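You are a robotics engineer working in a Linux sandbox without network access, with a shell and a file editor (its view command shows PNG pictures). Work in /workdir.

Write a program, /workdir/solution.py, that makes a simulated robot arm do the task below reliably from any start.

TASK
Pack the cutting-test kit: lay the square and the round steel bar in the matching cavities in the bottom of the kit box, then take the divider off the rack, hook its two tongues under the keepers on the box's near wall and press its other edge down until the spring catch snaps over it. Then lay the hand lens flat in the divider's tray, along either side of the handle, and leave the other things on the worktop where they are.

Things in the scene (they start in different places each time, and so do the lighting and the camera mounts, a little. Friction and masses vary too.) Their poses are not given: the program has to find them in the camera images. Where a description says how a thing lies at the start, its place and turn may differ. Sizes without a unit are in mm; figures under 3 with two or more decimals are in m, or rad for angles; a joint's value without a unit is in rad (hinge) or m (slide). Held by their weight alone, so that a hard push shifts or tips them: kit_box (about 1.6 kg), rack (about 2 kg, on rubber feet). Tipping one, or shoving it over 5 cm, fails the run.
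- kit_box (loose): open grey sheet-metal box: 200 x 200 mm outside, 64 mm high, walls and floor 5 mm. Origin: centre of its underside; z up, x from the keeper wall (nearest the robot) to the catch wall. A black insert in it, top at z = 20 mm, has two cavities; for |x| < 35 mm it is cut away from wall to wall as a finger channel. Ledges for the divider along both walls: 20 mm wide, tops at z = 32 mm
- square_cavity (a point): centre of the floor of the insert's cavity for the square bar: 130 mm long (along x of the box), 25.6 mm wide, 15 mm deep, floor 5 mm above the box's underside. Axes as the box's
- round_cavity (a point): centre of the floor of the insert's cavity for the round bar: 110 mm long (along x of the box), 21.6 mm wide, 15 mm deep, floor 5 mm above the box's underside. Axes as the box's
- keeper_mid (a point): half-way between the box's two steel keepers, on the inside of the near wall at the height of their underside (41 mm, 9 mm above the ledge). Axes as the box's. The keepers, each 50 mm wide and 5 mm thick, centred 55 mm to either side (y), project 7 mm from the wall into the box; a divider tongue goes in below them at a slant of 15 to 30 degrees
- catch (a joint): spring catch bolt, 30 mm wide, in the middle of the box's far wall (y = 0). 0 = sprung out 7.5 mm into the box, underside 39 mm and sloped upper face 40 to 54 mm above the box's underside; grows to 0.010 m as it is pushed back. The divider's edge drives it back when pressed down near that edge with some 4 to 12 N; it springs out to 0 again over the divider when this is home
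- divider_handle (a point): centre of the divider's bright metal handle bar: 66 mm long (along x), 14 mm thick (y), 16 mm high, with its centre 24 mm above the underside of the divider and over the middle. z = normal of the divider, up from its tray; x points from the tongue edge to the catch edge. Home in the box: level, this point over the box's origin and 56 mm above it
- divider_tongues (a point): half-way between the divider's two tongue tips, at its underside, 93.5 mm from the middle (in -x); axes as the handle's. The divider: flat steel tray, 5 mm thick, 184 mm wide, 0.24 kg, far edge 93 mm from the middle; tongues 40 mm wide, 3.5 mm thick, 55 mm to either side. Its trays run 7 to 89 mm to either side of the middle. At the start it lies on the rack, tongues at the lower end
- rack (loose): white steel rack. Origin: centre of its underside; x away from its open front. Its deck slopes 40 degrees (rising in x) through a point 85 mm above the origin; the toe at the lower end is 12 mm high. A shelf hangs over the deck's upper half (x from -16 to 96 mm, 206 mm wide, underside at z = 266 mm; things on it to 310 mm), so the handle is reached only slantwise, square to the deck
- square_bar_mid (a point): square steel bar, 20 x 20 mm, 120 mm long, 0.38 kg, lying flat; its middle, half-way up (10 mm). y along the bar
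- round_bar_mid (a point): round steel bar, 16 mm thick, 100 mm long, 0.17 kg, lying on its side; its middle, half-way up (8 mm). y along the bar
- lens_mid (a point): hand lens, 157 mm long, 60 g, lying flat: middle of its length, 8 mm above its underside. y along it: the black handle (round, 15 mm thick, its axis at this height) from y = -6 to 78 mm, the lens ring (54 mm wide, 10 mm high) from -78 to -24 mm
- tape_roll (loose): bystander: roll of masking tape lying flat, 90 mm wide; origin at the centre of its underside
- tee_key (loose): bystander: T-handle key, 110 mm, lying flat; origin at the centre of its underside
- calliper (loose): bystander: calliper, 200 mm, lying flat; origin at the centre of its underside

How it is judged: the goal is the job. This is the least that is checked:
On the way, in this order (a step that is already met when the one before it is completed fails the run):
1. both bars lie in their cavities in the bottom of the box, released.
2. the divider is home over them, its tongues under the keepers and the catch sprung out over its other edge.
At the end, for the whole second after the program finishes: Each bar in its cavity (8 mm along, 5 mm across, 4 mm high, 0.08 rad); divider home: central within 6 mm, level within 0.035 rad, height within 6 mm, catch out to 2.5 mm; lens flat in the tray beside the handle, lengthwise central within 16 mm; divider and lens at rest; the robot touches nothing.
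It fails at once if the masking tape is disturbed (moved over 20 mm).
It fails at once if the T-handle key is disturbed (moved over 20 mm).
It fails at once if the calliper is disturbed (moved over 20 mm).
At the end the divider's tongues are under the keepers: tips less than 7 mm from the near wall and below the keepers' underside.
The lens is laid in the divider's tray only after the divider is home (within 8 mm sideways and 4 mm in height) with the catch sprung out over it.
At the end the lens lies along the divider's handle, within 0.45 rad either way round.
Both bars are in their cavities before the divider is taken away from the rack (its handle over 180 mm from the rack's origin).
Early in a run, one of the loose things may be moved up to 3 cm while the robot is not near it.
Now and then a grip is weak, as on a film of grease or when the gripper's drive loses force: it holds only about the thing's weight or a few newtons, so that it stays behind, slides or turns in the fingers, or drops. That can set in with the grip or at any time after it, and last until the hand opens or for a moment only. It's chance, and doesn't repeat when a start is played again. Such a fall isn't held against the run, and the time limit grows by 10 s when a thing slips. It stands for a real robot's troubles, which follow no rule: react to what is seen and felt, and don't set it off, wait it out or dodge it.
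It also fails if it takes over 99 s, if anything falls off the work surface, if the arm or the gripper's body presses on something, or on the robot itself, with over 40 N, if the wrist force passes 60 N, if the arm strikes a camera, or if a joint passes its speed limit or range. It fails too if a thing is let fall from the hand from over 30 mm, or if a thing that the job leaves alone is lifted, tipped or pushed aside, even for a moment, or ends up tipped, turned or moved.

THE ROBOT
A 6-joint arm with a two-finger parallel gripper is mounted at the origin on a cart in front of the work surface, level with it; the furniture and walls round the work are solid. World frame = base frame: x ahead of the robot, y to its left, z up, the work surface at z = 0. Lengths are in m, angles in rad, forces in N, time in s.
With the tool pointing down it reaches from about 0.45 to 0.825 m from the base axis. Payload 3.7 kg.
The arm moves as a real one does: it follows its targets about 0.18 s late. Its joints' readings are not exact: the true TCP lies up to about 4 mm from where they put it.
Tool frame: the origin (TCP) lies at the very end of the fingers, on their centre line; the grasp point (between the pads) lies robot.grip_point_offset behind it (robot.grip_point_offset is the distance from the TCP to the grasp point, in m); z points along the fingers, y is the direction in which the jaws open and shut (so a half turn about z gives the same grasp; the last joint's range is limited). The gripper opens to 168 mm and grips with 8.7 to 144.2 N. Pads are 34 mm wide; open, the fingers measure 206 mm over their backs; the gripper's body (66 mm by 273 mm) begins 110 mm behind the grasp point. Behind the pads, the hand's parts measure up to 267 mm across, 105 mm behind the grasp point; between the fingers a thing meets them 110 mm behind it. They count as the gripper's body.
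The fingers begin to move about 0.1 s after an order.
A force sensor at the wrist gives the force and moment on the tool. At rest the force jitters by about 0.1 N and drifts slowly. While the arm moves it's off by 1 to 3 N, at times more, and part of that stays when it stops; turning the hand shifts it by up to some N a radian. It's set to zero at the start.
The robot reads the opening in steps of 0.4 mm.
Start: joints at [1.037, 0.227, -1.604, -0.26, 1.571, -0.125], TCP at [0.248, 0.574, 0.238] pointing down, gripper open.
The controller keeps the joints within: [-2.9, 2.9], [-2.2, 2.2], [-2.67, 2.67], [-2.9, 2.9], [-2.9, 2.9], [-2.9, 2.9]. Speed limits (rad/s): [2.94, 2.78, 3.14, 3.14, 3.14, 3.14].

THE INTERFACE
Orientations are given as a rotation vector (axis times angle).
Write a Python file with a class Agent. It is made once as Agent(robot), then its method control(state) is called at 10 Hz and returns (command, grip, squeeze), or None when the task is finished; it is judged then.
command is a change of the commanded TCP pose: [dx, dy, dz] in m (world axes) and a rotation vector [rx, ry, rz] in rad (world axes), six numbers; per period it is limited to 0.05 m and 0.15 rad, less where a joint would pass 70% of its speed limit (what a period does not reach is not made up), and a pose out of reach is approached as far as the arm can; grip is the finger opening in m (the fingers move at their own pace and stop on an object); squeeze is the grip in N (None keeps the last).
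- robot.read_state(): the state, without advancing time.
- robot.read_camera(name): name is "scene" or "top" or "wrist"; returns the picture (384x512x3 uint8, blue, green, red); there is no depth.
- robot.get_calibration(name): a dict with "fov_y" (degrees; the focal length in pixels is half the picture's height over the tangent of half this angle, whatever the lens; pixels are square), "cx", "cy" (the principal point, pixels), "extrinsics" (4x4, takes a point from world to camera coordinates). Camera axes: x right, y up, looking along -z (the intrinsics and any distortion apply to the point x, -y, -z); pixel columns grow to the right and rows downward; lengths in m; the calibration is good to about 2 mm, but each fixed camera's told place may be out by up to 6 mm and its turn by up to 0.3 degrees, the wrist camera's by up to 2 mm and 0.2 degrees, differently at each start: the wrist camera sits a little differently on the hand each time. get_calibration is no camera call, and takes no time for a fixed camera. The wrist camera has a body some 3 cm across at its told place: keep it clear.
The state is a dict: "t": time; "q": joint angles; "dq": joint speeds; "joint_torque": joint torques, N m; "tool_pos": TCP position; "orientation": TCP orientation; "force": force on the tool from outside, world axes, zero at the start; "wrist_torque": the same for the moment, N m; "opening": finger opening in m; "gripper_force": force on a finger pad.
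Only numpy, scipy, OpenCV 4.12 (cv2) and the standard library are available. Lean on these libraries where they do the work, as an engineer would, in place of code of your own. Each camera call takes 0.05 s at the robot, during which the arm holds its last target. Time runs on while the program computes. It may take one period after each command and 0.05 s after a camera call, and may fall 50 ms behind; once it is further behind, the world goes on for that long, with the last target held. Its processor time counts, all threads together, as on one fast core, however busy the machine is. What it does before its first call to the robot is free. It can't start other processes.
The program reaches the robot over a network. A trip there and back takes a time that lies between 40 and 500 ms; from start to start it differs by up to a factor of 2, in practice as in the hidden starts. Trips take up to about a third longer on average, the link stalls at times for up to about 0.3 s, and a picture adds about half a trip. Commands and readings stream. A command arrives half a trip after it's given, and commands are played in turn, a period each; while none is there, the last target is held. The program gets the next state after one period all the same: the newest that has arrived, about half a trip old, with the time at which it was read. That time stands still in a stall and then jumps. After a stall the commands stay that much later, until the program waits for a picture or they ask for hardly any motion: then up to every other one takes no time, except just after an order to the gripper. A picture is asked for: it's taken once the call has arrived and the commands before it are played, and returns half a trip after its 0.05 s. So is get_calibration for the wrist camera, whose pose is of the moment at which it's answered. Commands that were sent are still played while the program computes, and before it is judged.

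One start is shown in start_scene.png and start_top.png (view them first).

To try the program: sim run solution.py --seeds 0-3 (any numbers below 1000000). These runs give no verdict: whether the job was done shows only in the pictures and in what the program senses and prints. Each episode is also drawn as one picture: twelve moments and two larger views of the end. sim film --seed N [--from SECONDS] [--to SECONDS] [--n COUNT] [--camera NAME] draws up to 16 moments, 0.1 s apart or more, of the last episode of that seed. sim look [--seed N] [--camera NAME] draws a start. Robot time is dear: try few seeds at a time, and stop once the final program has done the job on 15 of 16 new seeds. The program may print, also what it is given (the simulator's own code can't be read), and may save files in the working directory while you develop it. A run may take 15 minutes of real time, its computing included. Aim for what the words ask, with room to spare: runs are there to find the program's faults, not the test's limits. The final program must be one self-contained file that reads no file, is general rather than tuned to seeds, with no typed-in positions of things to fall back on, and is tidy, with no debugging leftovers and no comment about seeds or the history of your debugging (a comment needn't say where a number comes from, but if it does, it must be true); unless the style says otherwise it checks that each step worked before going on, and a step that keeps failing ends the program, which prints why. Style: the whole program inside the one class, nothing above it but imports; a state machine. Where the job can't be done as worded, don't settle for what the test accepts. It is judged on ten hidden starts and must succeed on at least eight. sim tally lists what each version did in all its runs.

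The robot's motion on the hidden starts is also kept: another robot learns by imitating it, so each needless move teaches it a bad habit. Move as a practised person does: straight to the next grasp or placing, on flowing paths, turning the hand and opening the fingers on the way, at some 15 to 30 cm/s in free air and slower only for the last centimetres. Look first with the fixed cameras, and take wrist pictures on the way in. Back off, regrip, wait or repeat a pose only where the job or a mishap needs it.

```bash
cd /workdir; ls -la; sim --help; nproc; python3 -V
```

View /workdir/start_scene.png

View /workdir/start_top.png

```text
total 636
drwxr-xr-x  3 agent agent   4096 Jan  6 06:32 .
drwxr-xr-x 23 root  root    4096 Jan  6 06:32 ..
drwxr-xr-x  2 agent agent   4096 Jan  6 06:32 pics
-rw-r--r--  1 agent agent 346651 Jan  1  1970 start_scene.png
-rw-r--r--  1 agent agent 289639 Jan  1  1970 start_top.png
usage: sim [-h] {run,look,film,tally} ...

positional arguments:
  {run,look,film,tally}

options:
  -h, --help            show this help message and exit
4
Python 3.13.15
```

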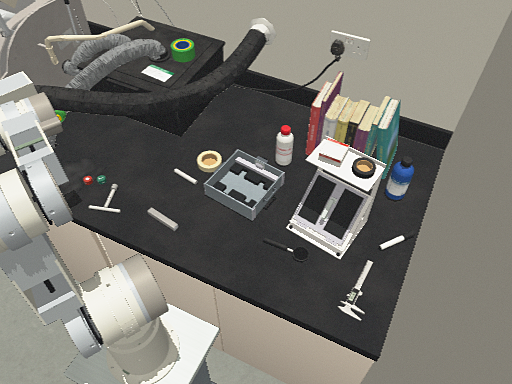

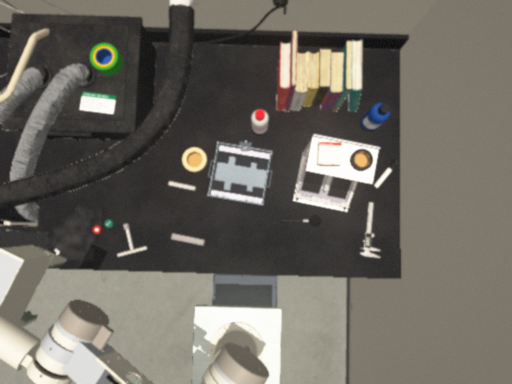

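```bash
cd /workdir; for c in run look film tally; do sim $c --help; done; ls pics; sim tally; python3 -c "
import cv2,numpy,scipy;print(cv2.__version__,numpy.__version__,scipy.__version__)
import matplotlib"
```

```bash
cd /workdir; python3 -c "
import cv2
a=cv2.imread('start_top.png');print(a.shape)
cv2.imwrite('/tmp/a.png',cv2.resize(a[90:290,100:420],None,fx=4,fy=4,interpolation=cv2.INTER_CUBIC))
a=cv2.imread('start_scene.png')
cv2.imwrite('/tmp/b.png',cv2.resize(a[100:330,110:430],None,fx=4,fy=4,interpolation=cv2.INTER_CUBIC))"
```

View /tmp/a.png

View /tmp/b.png

```text
usage: sim run [-h] [--seeds SEEDS] [--film] program

positional arguments:
  program

options:
  -h, --help     show this help message and exit
  --seeds SEEDS
  --film
usage: sim look [-h] [--seed SEED] [--camera CAMERA]

options:
  -h, --help       show this help message and exit
  --seed SEED
  --camera CAMERA
usage: sim film [-h] [--seed SEED] [--from START] [--to STOP] [--n N]
                [--camera CAMERA]

options:
  -h, --help       show this help message and exit
  --seed SEED
  --from START
  --to STOP
  --n N
  --camera CAMERA
usage: sim tally [-h] [program]

positional arguments:
  program

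options:
  -h, --help  show this help message and exit
no runs yet
4.12.0 2.3.5 1.16.1
Traceback (most recent call last):
  File "<string>", line 3, in <module>
    import matplotlib
ModuleNotFoundError: No module named 'matplotlib'
```

```text
(384, 512, 3)
```

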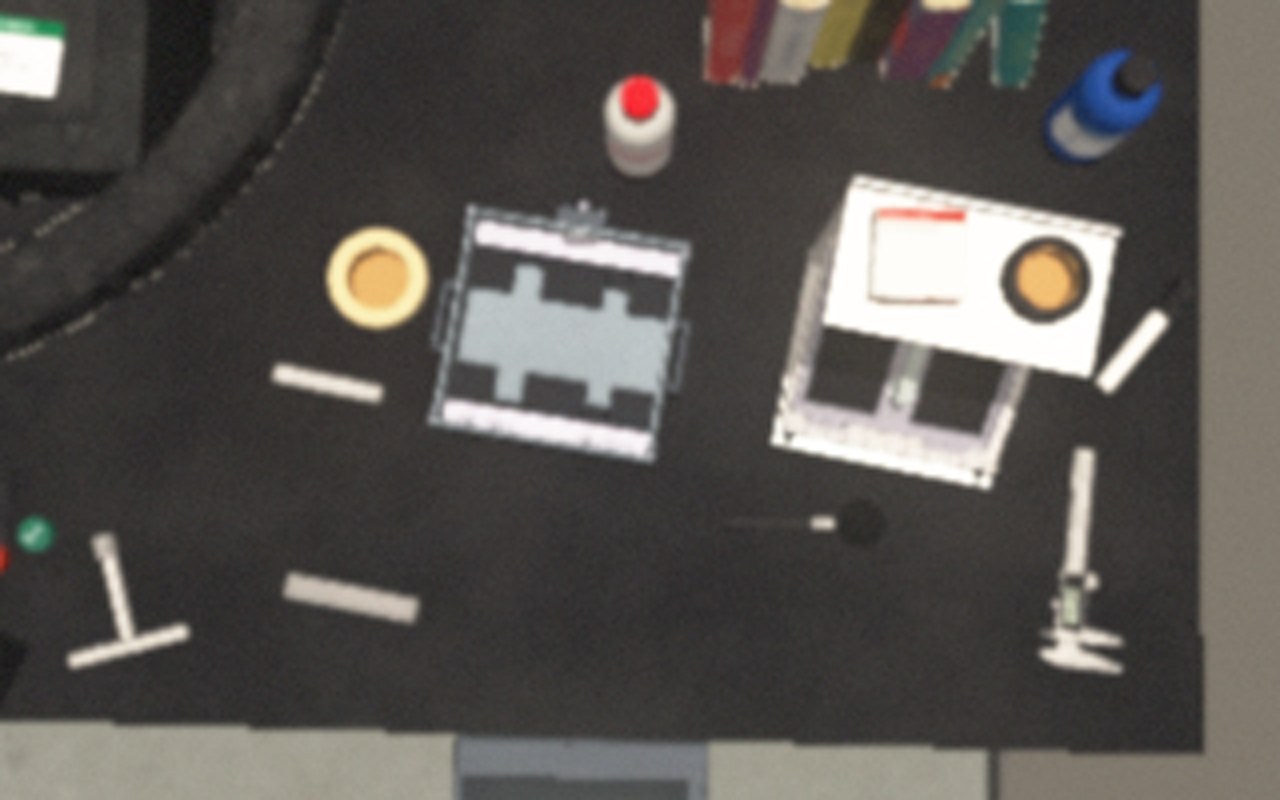

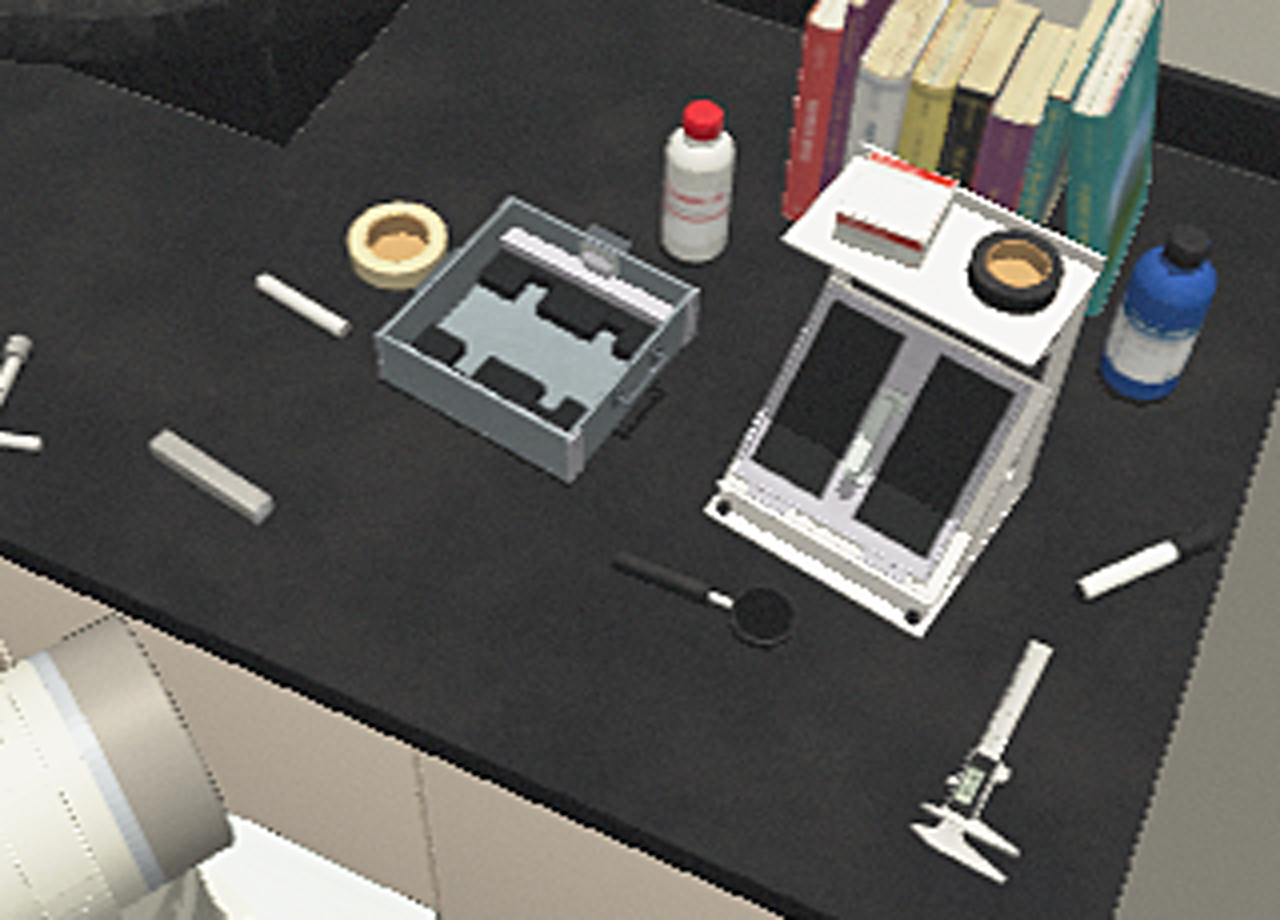

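```bash
cd /workdir; time sim look --seed 1 --camera top; sim look --seed 1 --camera wrist; sim look --seed 2; ls pics
```

```text
picture: /workdir/pics/look_1.png
picture: /workdir/pics/look_2.png
picture: /workdir/pics/look_3.png
look_1.png
look_2.png
look_3.png

real	0m4.164s
user	0m0.019s
sys	0m0.012s
```

View /workdir/pics/look_1.png

View /workdir/pics/look_2.png

View /workdir/pics/look_3.png

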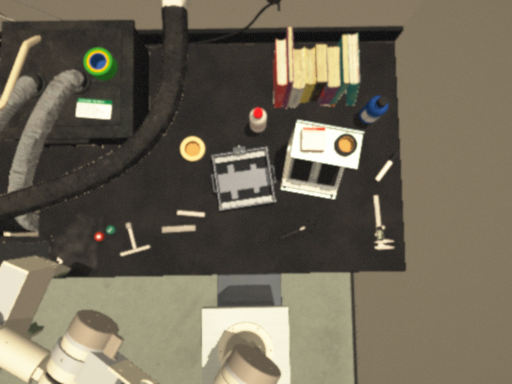

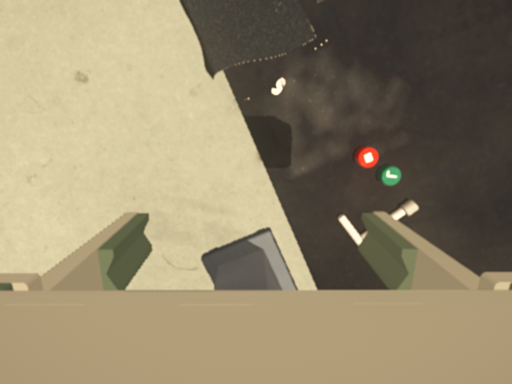

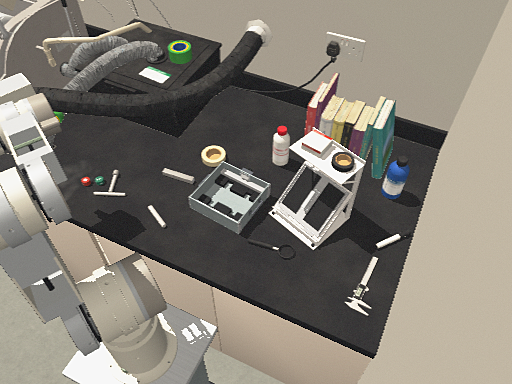

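```bash
cd /workdir; mkdir -p data; cat > probe0.py <<'E'
import numpy as np, pickle, time, os
class Agent:
    def __init__(s, robot):
        s.r=robot
    def control(s, st):
        r=s.r
        d={'state':st,'gpo':r.grip_point_offset}
        for c in ('top','scene','wrist'):
            d[c]=r.read_camera(c); d[c+'_cal']=r.get_calibration(c)
            print(c, r.read_state()['t'])
        n=len([f for f in os.listdir('data') if f.startswith('s_')])
        import hashlib
        h=hashlib.md5(d['top'].tobytes()).hexdigest()[:6]
        pickle.dump(d,open(f'data/s_{h}.pkl','wb'))
        print('saved',h)
        np.set_printoptions(precision=4,suppress=True)
        print(st,d['gpo'],d['top_cal'],d['scene_cal'],d['wrist_cal'])
        return None
E
time sim run probe0.py --seeds 0-1; ls data pics
```

```text
seed 0: ran (1.86 s)
  peaks (forces smoothed over 0.04 s; joint_speed as a share of its limit): {'wrist_N': 0.03, 'joint_speed': 0.0}
  printed:
    top 0.1167
    scene 0.2667
    wrist 0.5167
    saved 97322e
    {'t': 0.0, 'q': array([ 1.0369,  0.2272, -1.6042, -0.2595,  1.5708, -0.1251]), 'dq': array([ 0.0004, -0.0003, -0.0008, -0.0004, -0.0009, -0.0002]), 'joint_torque': array([  0.019 , -44.8066,  37.0604,  -8.8273,  -0.0151,   0.0112]), 'tool_pos': array([0.2483, 0.5733, 0.238 ]), 'orientation': array([ 2.6257,  1.724 , -0.0016]), 'force': array([0., 0., 0.]), 'wrist_torque': array([-0.0001, -0.0008,  0.0005]), 'gripper_force': 0.0, 'opening': 0.167926} 0.0115 {'fov_y': 54.48971939206116, 'cx': 259.7318794714109, 'cy': 190.19353815621253, 'extrinsics': array([[ 0.0027, -1.    ,  0.0018, -0.04  ],
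           [ 0.9949,  0.0028,  0.1004, -0.6072],
           [-0.1004,  0.0015,  0.9949, -1.3423],
           [ 0.    ,  0.    ,  0.    ,  1.    ]])} {'fov_y': 45.95215038414719, 'cx': 255.19381121895037, 'cy': 192.52644437521923, 'extrinsics': array([[ 0.4117, -0.911 , -0.0224, -0.2957],
           [ 0.7156,  0.308 ,  0.627 , -0.442 ],
           [-0.5643, -0.2742,  0.7787, -1.2619],
           [ 0.    ,  0.    ,  0.    ,  1.    ]])} {'fov_y': 66.29822076776874, 'cx': 249.54519951000412, 'cy': 193.67469683446794, 'extrinsics': array([[ 0.9173, -0.3983, -0.0007,  0.0069],
           [ 0.3832,  0.8831, -0.2708, -0.5647],
           [ 0.1085,  0.2481,  0.9626, -0.6348],
           [ 0.    ,  0.    ,  0.    ,  1.    ]])}
seed 1: ran (1.92 s)
  peaks (forces smoothed over 0.04 s; joint_speed as a share of its limit): {'wrist_N': 0.03, 'joint_speed': 0.0}
  printed:
    top 0.1333
    scene 0.325
    wrist 0.5833
    saved cf3c5c
    {'t': 0.0, 'q': array([ 1.0369,  0.2272, -1.6042, -0.2595,  1.5708, -0.1251]), 'dq': array([-0.0004,  0.0004, -0.0006,  0.    ,  0.0016,  0.0009]), 'joint_torque': array([  0.0251, -44.8434,  37.0743,  -8.8231,   0.0159,   0.0261]), 'tool_pos': array([0.2483, 0.5733, 0.238 ]), 'orientation': array([ 2.6257,  1.724 , -0.0016]), 'force': array([0., 0., 0.]), 'wrist_torque': array([0.0088, 0.0058, 0.0033]), 'gripper_force': 0.0, 'opening': 0.167926} 0.0115 {'fov_y': 54.48971939206116, 'cx': 259.7318794714109, 'cy': 190.19353815621253, 'extrinsics': array([[-0.0193, -0.9998,  0.0051, -0.045 ],
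           [ 0.9969, -0.0188,  0.076 , -0.5744],
           [-0.0759,  0.0066,  0.9971, -1.3522],
           [ 0.    ,  0.    ,  0.    ,  1.    ]])} {'fov_y': 45.95215038414719, 'cx': 255.19381121895037, 'cy': 192.52644437521923, 'extrinsics': array([[ 0.4316, -0.9021, -0.0038, -0.2996],
           [ 0.697 ,  0.3307,  0.6363, -0.4669],
           [-0.5727, -0.2773,  0.7715, -1.2443],
           [ 0.    ,  0.    ,  0.    ,  1.    ]])} {'fov_y': 66.29822076776874, 'cx': 249.54519951000412, 'cy': 193.67469683446794, 'extrinsics': array([[ 0.9173, -0.3983, -0.0007,  0.0069],
           [ 0.3832,  0.8831, -0.2708, -0.5647],
           [ 0.1085,  0.2481,  0.9626, -0.6348],
           [ 0.    ,  0.    ,  0.    ,  1.    ]])}
2 run
data:
s_97322e.pkl
s_cf3c5c.pkl

pics:
look_1.png
look_2.png
look_3.png

real	0m3.862s
user	0m0.029s
sys	0m0.004s
```

```bash
cd /workdir; sed -i '/print(st,/d;/print(c, /d' probe0.py; sim run probe0.py --seeds 2-19 > /tmp/o.txt; python3 - <<'E'
import re,os
t=open('/tmp/o.txt').read()
m=[('0','97322e'),('1','cf3c5c')]+re.findall(r'seed (\d+):.*?saved (\w+)',t,re.S)
for s,h in m: os.rename(f'data/s_{h}.pkl',f'data/start{s}.pkl')
import pickle,cv2,numpy as np
D=[pickle.load(open(f'data/start{s}.pkl','rb')) for s in range(20)]
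ims=[d['top'][90:290,90:420] for d in D]
cv2.imwrite('/tmp/a.png',cv2.resize(np.vstack([np.hstack(ims[i*4:i*4+4]) for i in range(5)]),None,fx=1.5,fy=1.5))
ims=[d['scene'][100:330,90:420] for d in D]
cv2.imwrite('/tmp/b.png',cv2.resize(np.vstack([np.hstack(ims[i*4:i*4+4]) for i in range(5)]),None,fx=1.5,fy=1.5))
from scipy.spatial.transform import Rotation as R
np.set_printoptions(precision=4,suppress=True)
for d in D[:6]:
    T=np.eye(4);T[:3,:3]=R.from_rotvec(d['state']['orientation']).as_matrix();T[:3,3]=d['state']['tool_pos']
    print(np.linalg.inv(T)@np.linalg.inv(d['wrist_cal']['extrinsics']), np.linalg.inv(d['top_cal']['extrinsics'])[:3,3], np.linalg.inv(d['scene_cal']['extrinsics'])[:3,3])
E
```

View /tmp/a.png

View /tmp/b.png

```text
[[-0.0009  0.9629  0.2697  0.0904]
 [ 1.      0.0007  0.0008 -0.006 ]
 [ 0.0006  0.2697 -0.9629 -0.2203]
 [ 0.      0.      0.      1.    ]] [ 0.4695 -0.0362  1.3966] [-0.274  -0.4793  1.2532]
[[-0.0009  0.963   0.2697  0.0904]
 [ 1.      0.0007  0.0008 -0.006 ]
 [ 0.0006  0.2697 -0.963  -0.2203]
 [ 0.      0.      0.      1.    ]] [ 0.4692 -0.0469  1.3921] [-0.2579 -0.4609  1.2559]
[[-0.0009  0.963   0.2697  0.0904]
 [ 1.      0.0007  0.0008 -0.006 ]
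 [ 0.0006  0.2697 -0.963  -0.2203]
 [ 0.      0.      0.      1.    ]] [ 0.4555 -0.0544  1.421 ] [-0.2787 -0.4796  1.2618]
[[-0.0009  0.963   0.2697  0.0904]
 [ 1.      0.0007  0.0008 -0.006 ]
 [ 0.0006  0.2697 -0.963  -0.2203]
 [ 0.      0.      0.      1.    ]] [ 0.4708 -0.0549  1.4159] [-0.2692 -0.4679  1.2661]
[[-0.0009  0.963   0.2697  0.0904]
 [ 1.      0.0007  0.0008 -0.006 ]
 [ 0.0006  0.2697 -0.963  -0.2203]
 [ 0.      0.      0.      1.    ]] [ 0.4714 -0.0487  1.3887] [-0.2627 -0.4571  1.2775]
[[-0.0009  0.9629  0.2697  0.0904]
 [ 1.      0.0007  0.0008 -0.006 ]
 [ 0.0006  0.2697 -0.9629 -0.2203]
 [ 0.      0.      0.      1.    ]] [ 0.4459 -0.0485  1.4187] [-0.2671 -0.4516  1.2545]
```

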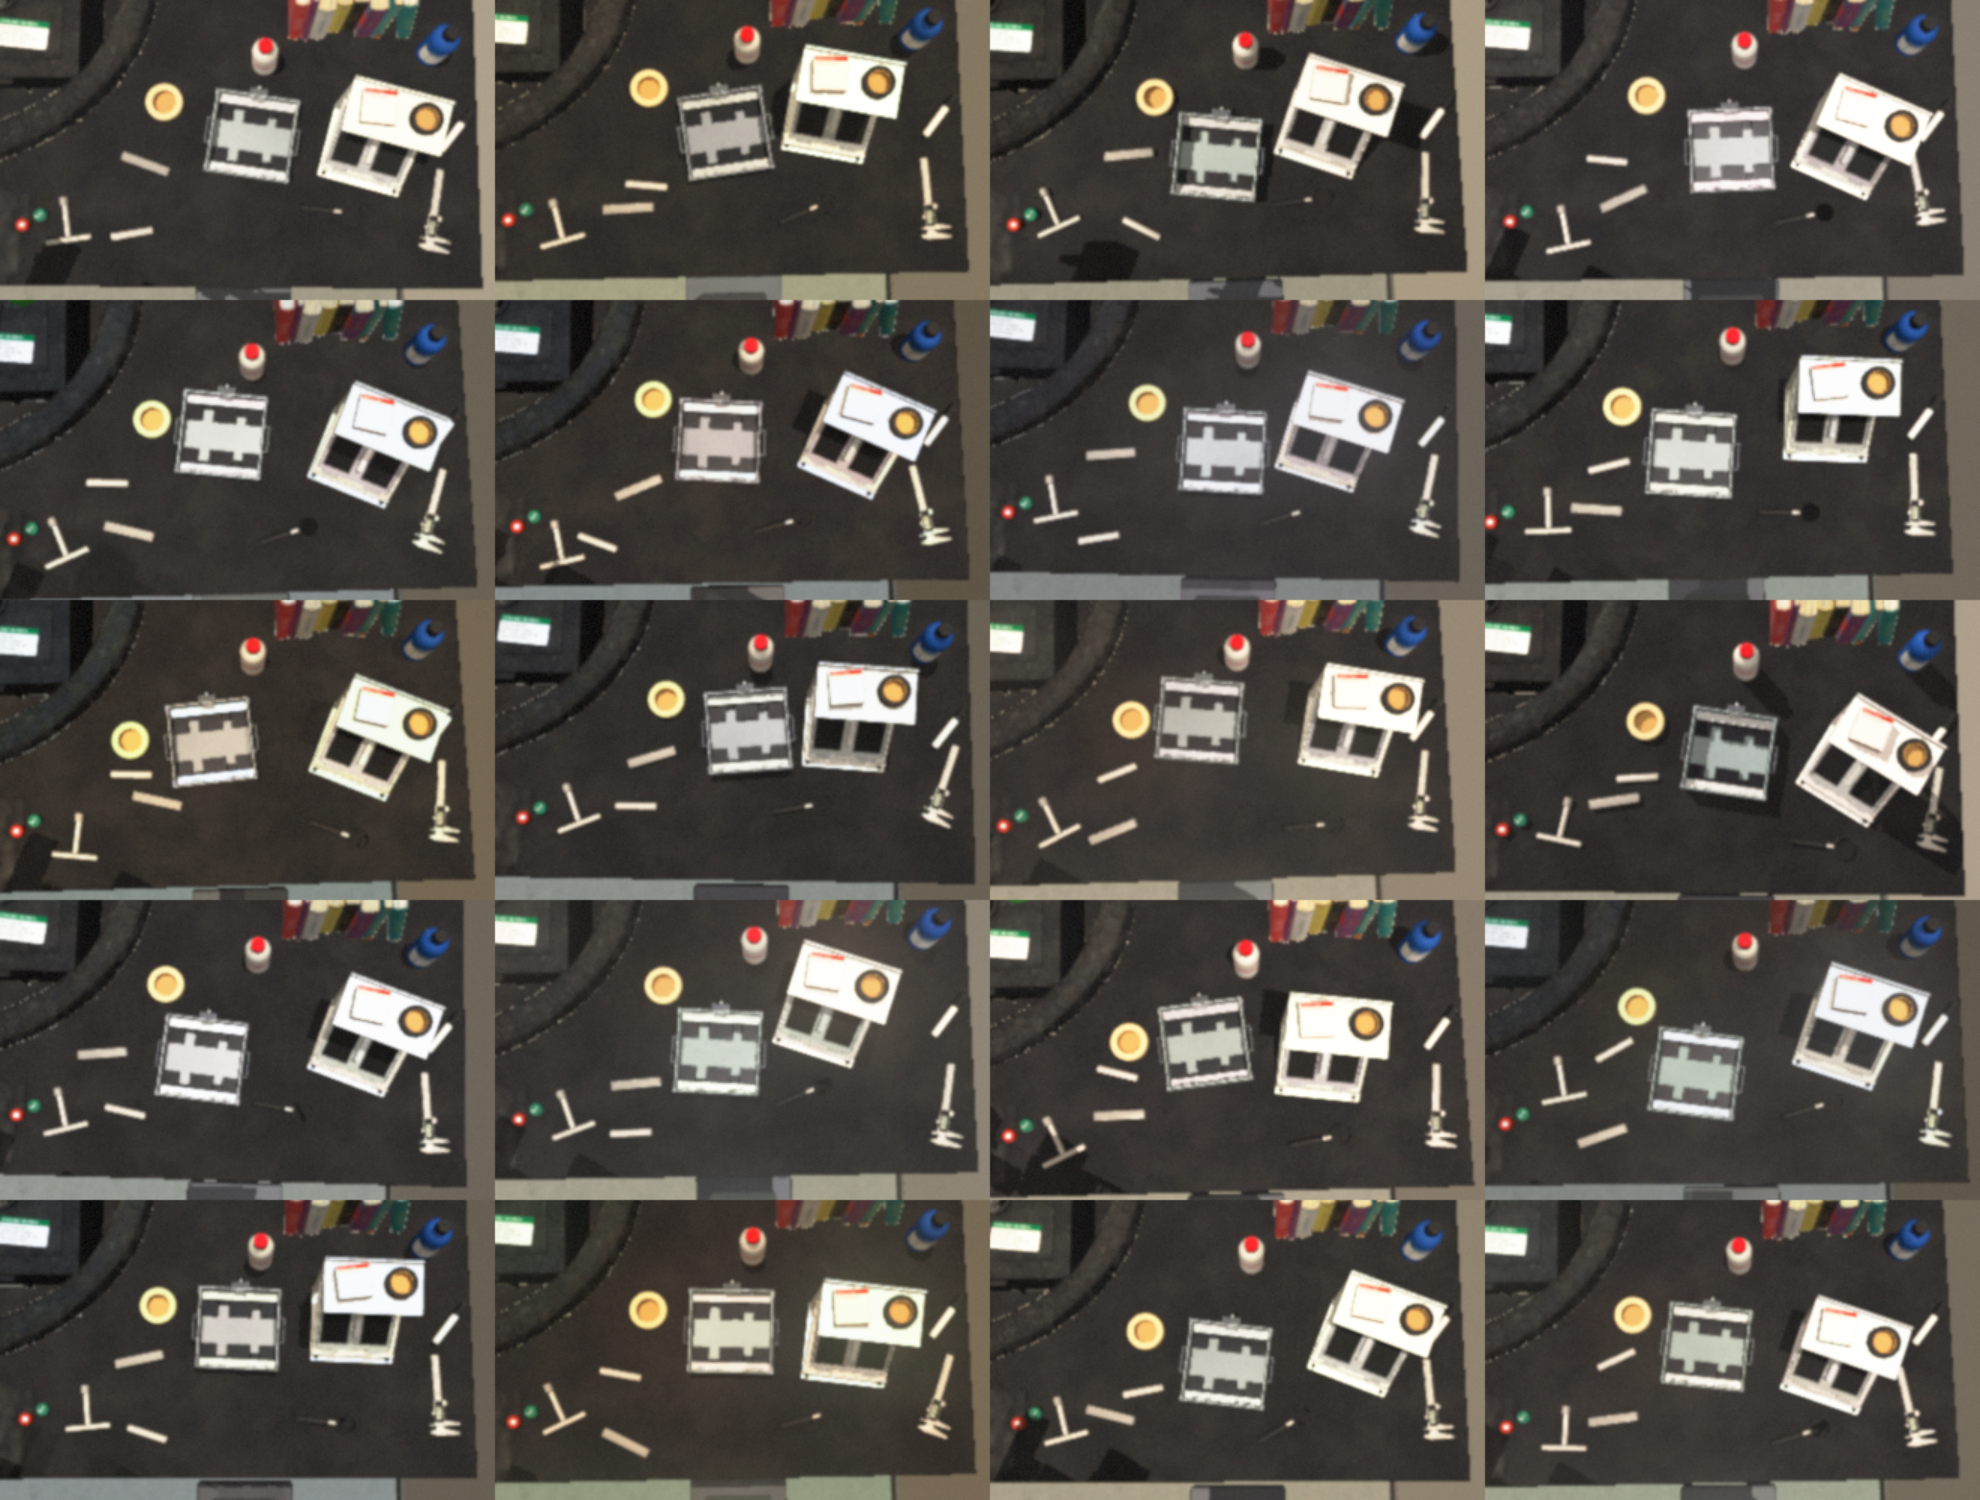

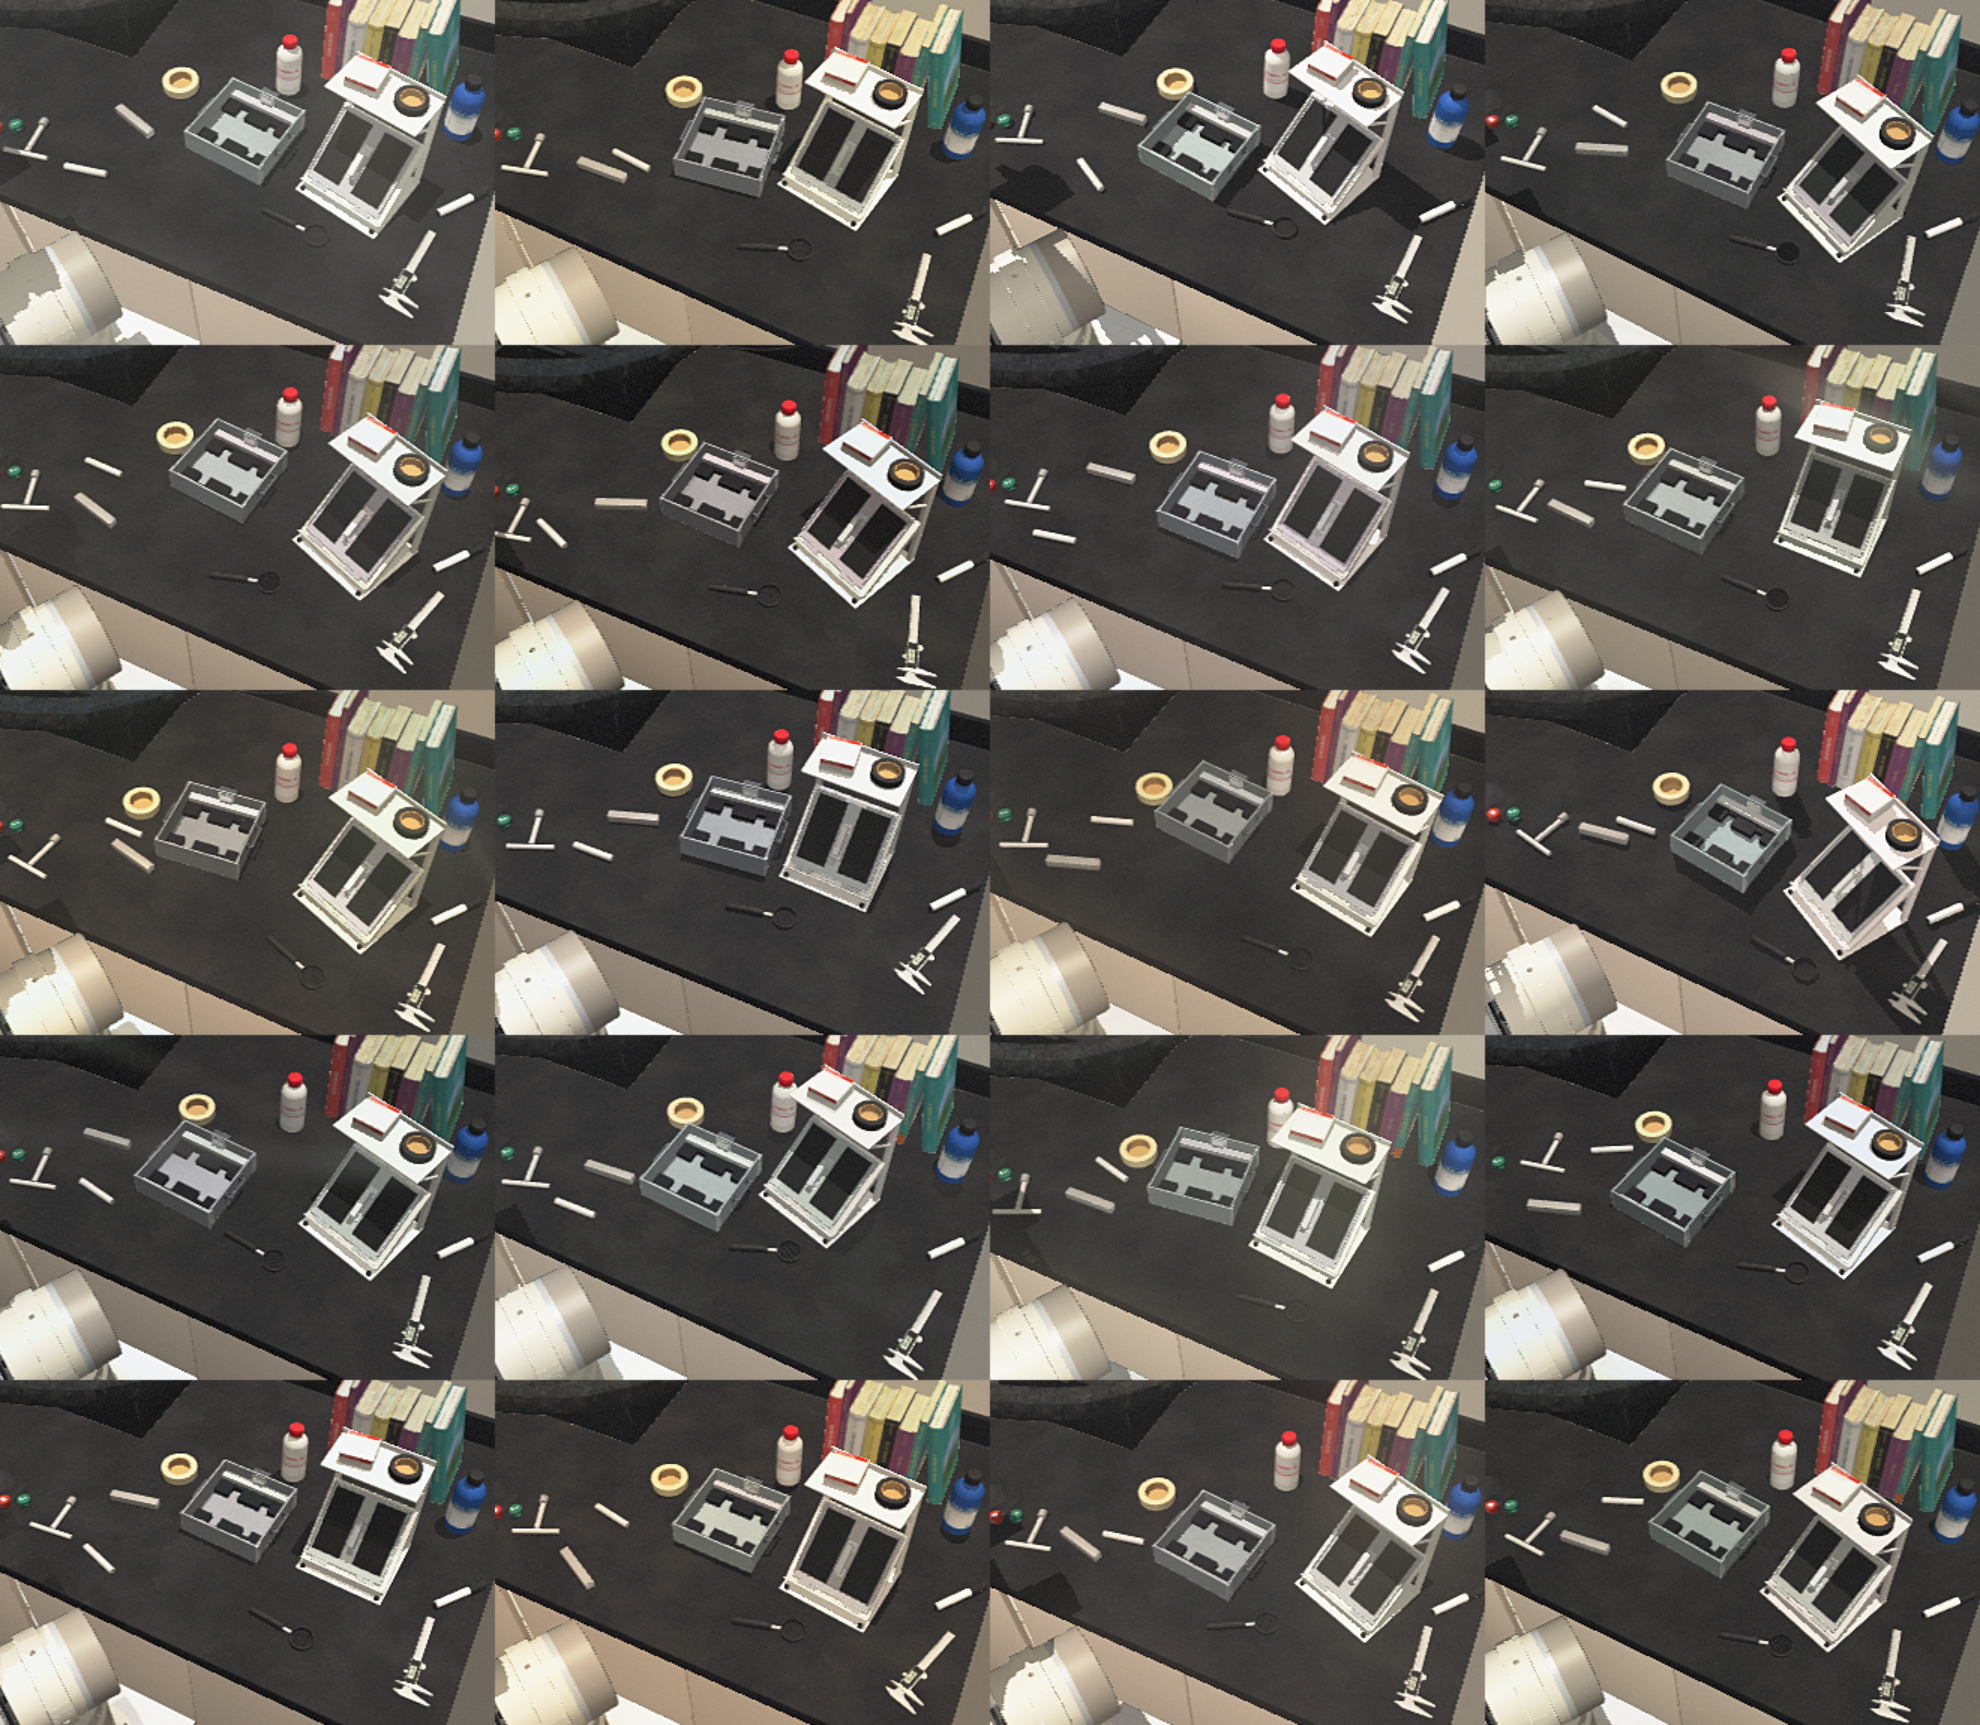

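```bash
cd /workdir; cat > util.py <<'E'
import pickle,cv2,numpy as np
from scipy.spatial.transform import Rotation as R
np.set_printoptions(precision=4,suppress=True,linewidth=160)
def load(s): return pickle.load(open(f'data/start{s}.pkl','rb'))
def proj(cal,P):
    E=np.array(cal['extrinsics']);p=P@E[:3,:3].T+E[:3,3];f=192/np.tan(np.radians(cal['fov_y'])/2)
    return np.stack([cal['cx']+f*p[...,0]/-p[...,2],cal['cy']-f*p[...,1]/-p[...,2]],-1)
def ortho(im,cal,z,x0=.3,x1=.95,y0=-.6,y1=.6,res=.001):
    X,Y=np.meshgrid(np.arange(x1,x0,-res),np.arange(y1,y0,-res),indexing='ij')
    uv=proj(cal,np.stack([X,Y,X*0+z],-1)).astype(np.float32)
    return cv2.remap(im,uv[...,0],uv[...,1],cv2.INTER_CUBIC)
def grid(o,x1=.95,y1=.6,res=.001):
    o=o.copy()
    for k in range(-10,11):
        v=int(round((x1-k*.1)/res));u=int(round((y1-k*.1)/res))
        cv2.line(o,(0,v),(2000,v),(0,120,0));cv2.line(o,(u,0),(u,2000),(0,120,0))
        cv2.putText(o,f'{k/10}',(0,v),0,.5,(0,255,255));cv2.putText(o,f'{k/10}',(u,12),0,.5,(0,255,255))
    return o
E
python3 - <<'E'
from util import *
cv2.imwrite('/tmp/a.png',np.vstack([grid(ortho(load(s)['top'],load(s)['top_cal'],0.01)) for s in (0,9)]))
E
```

View /tmp/a.png

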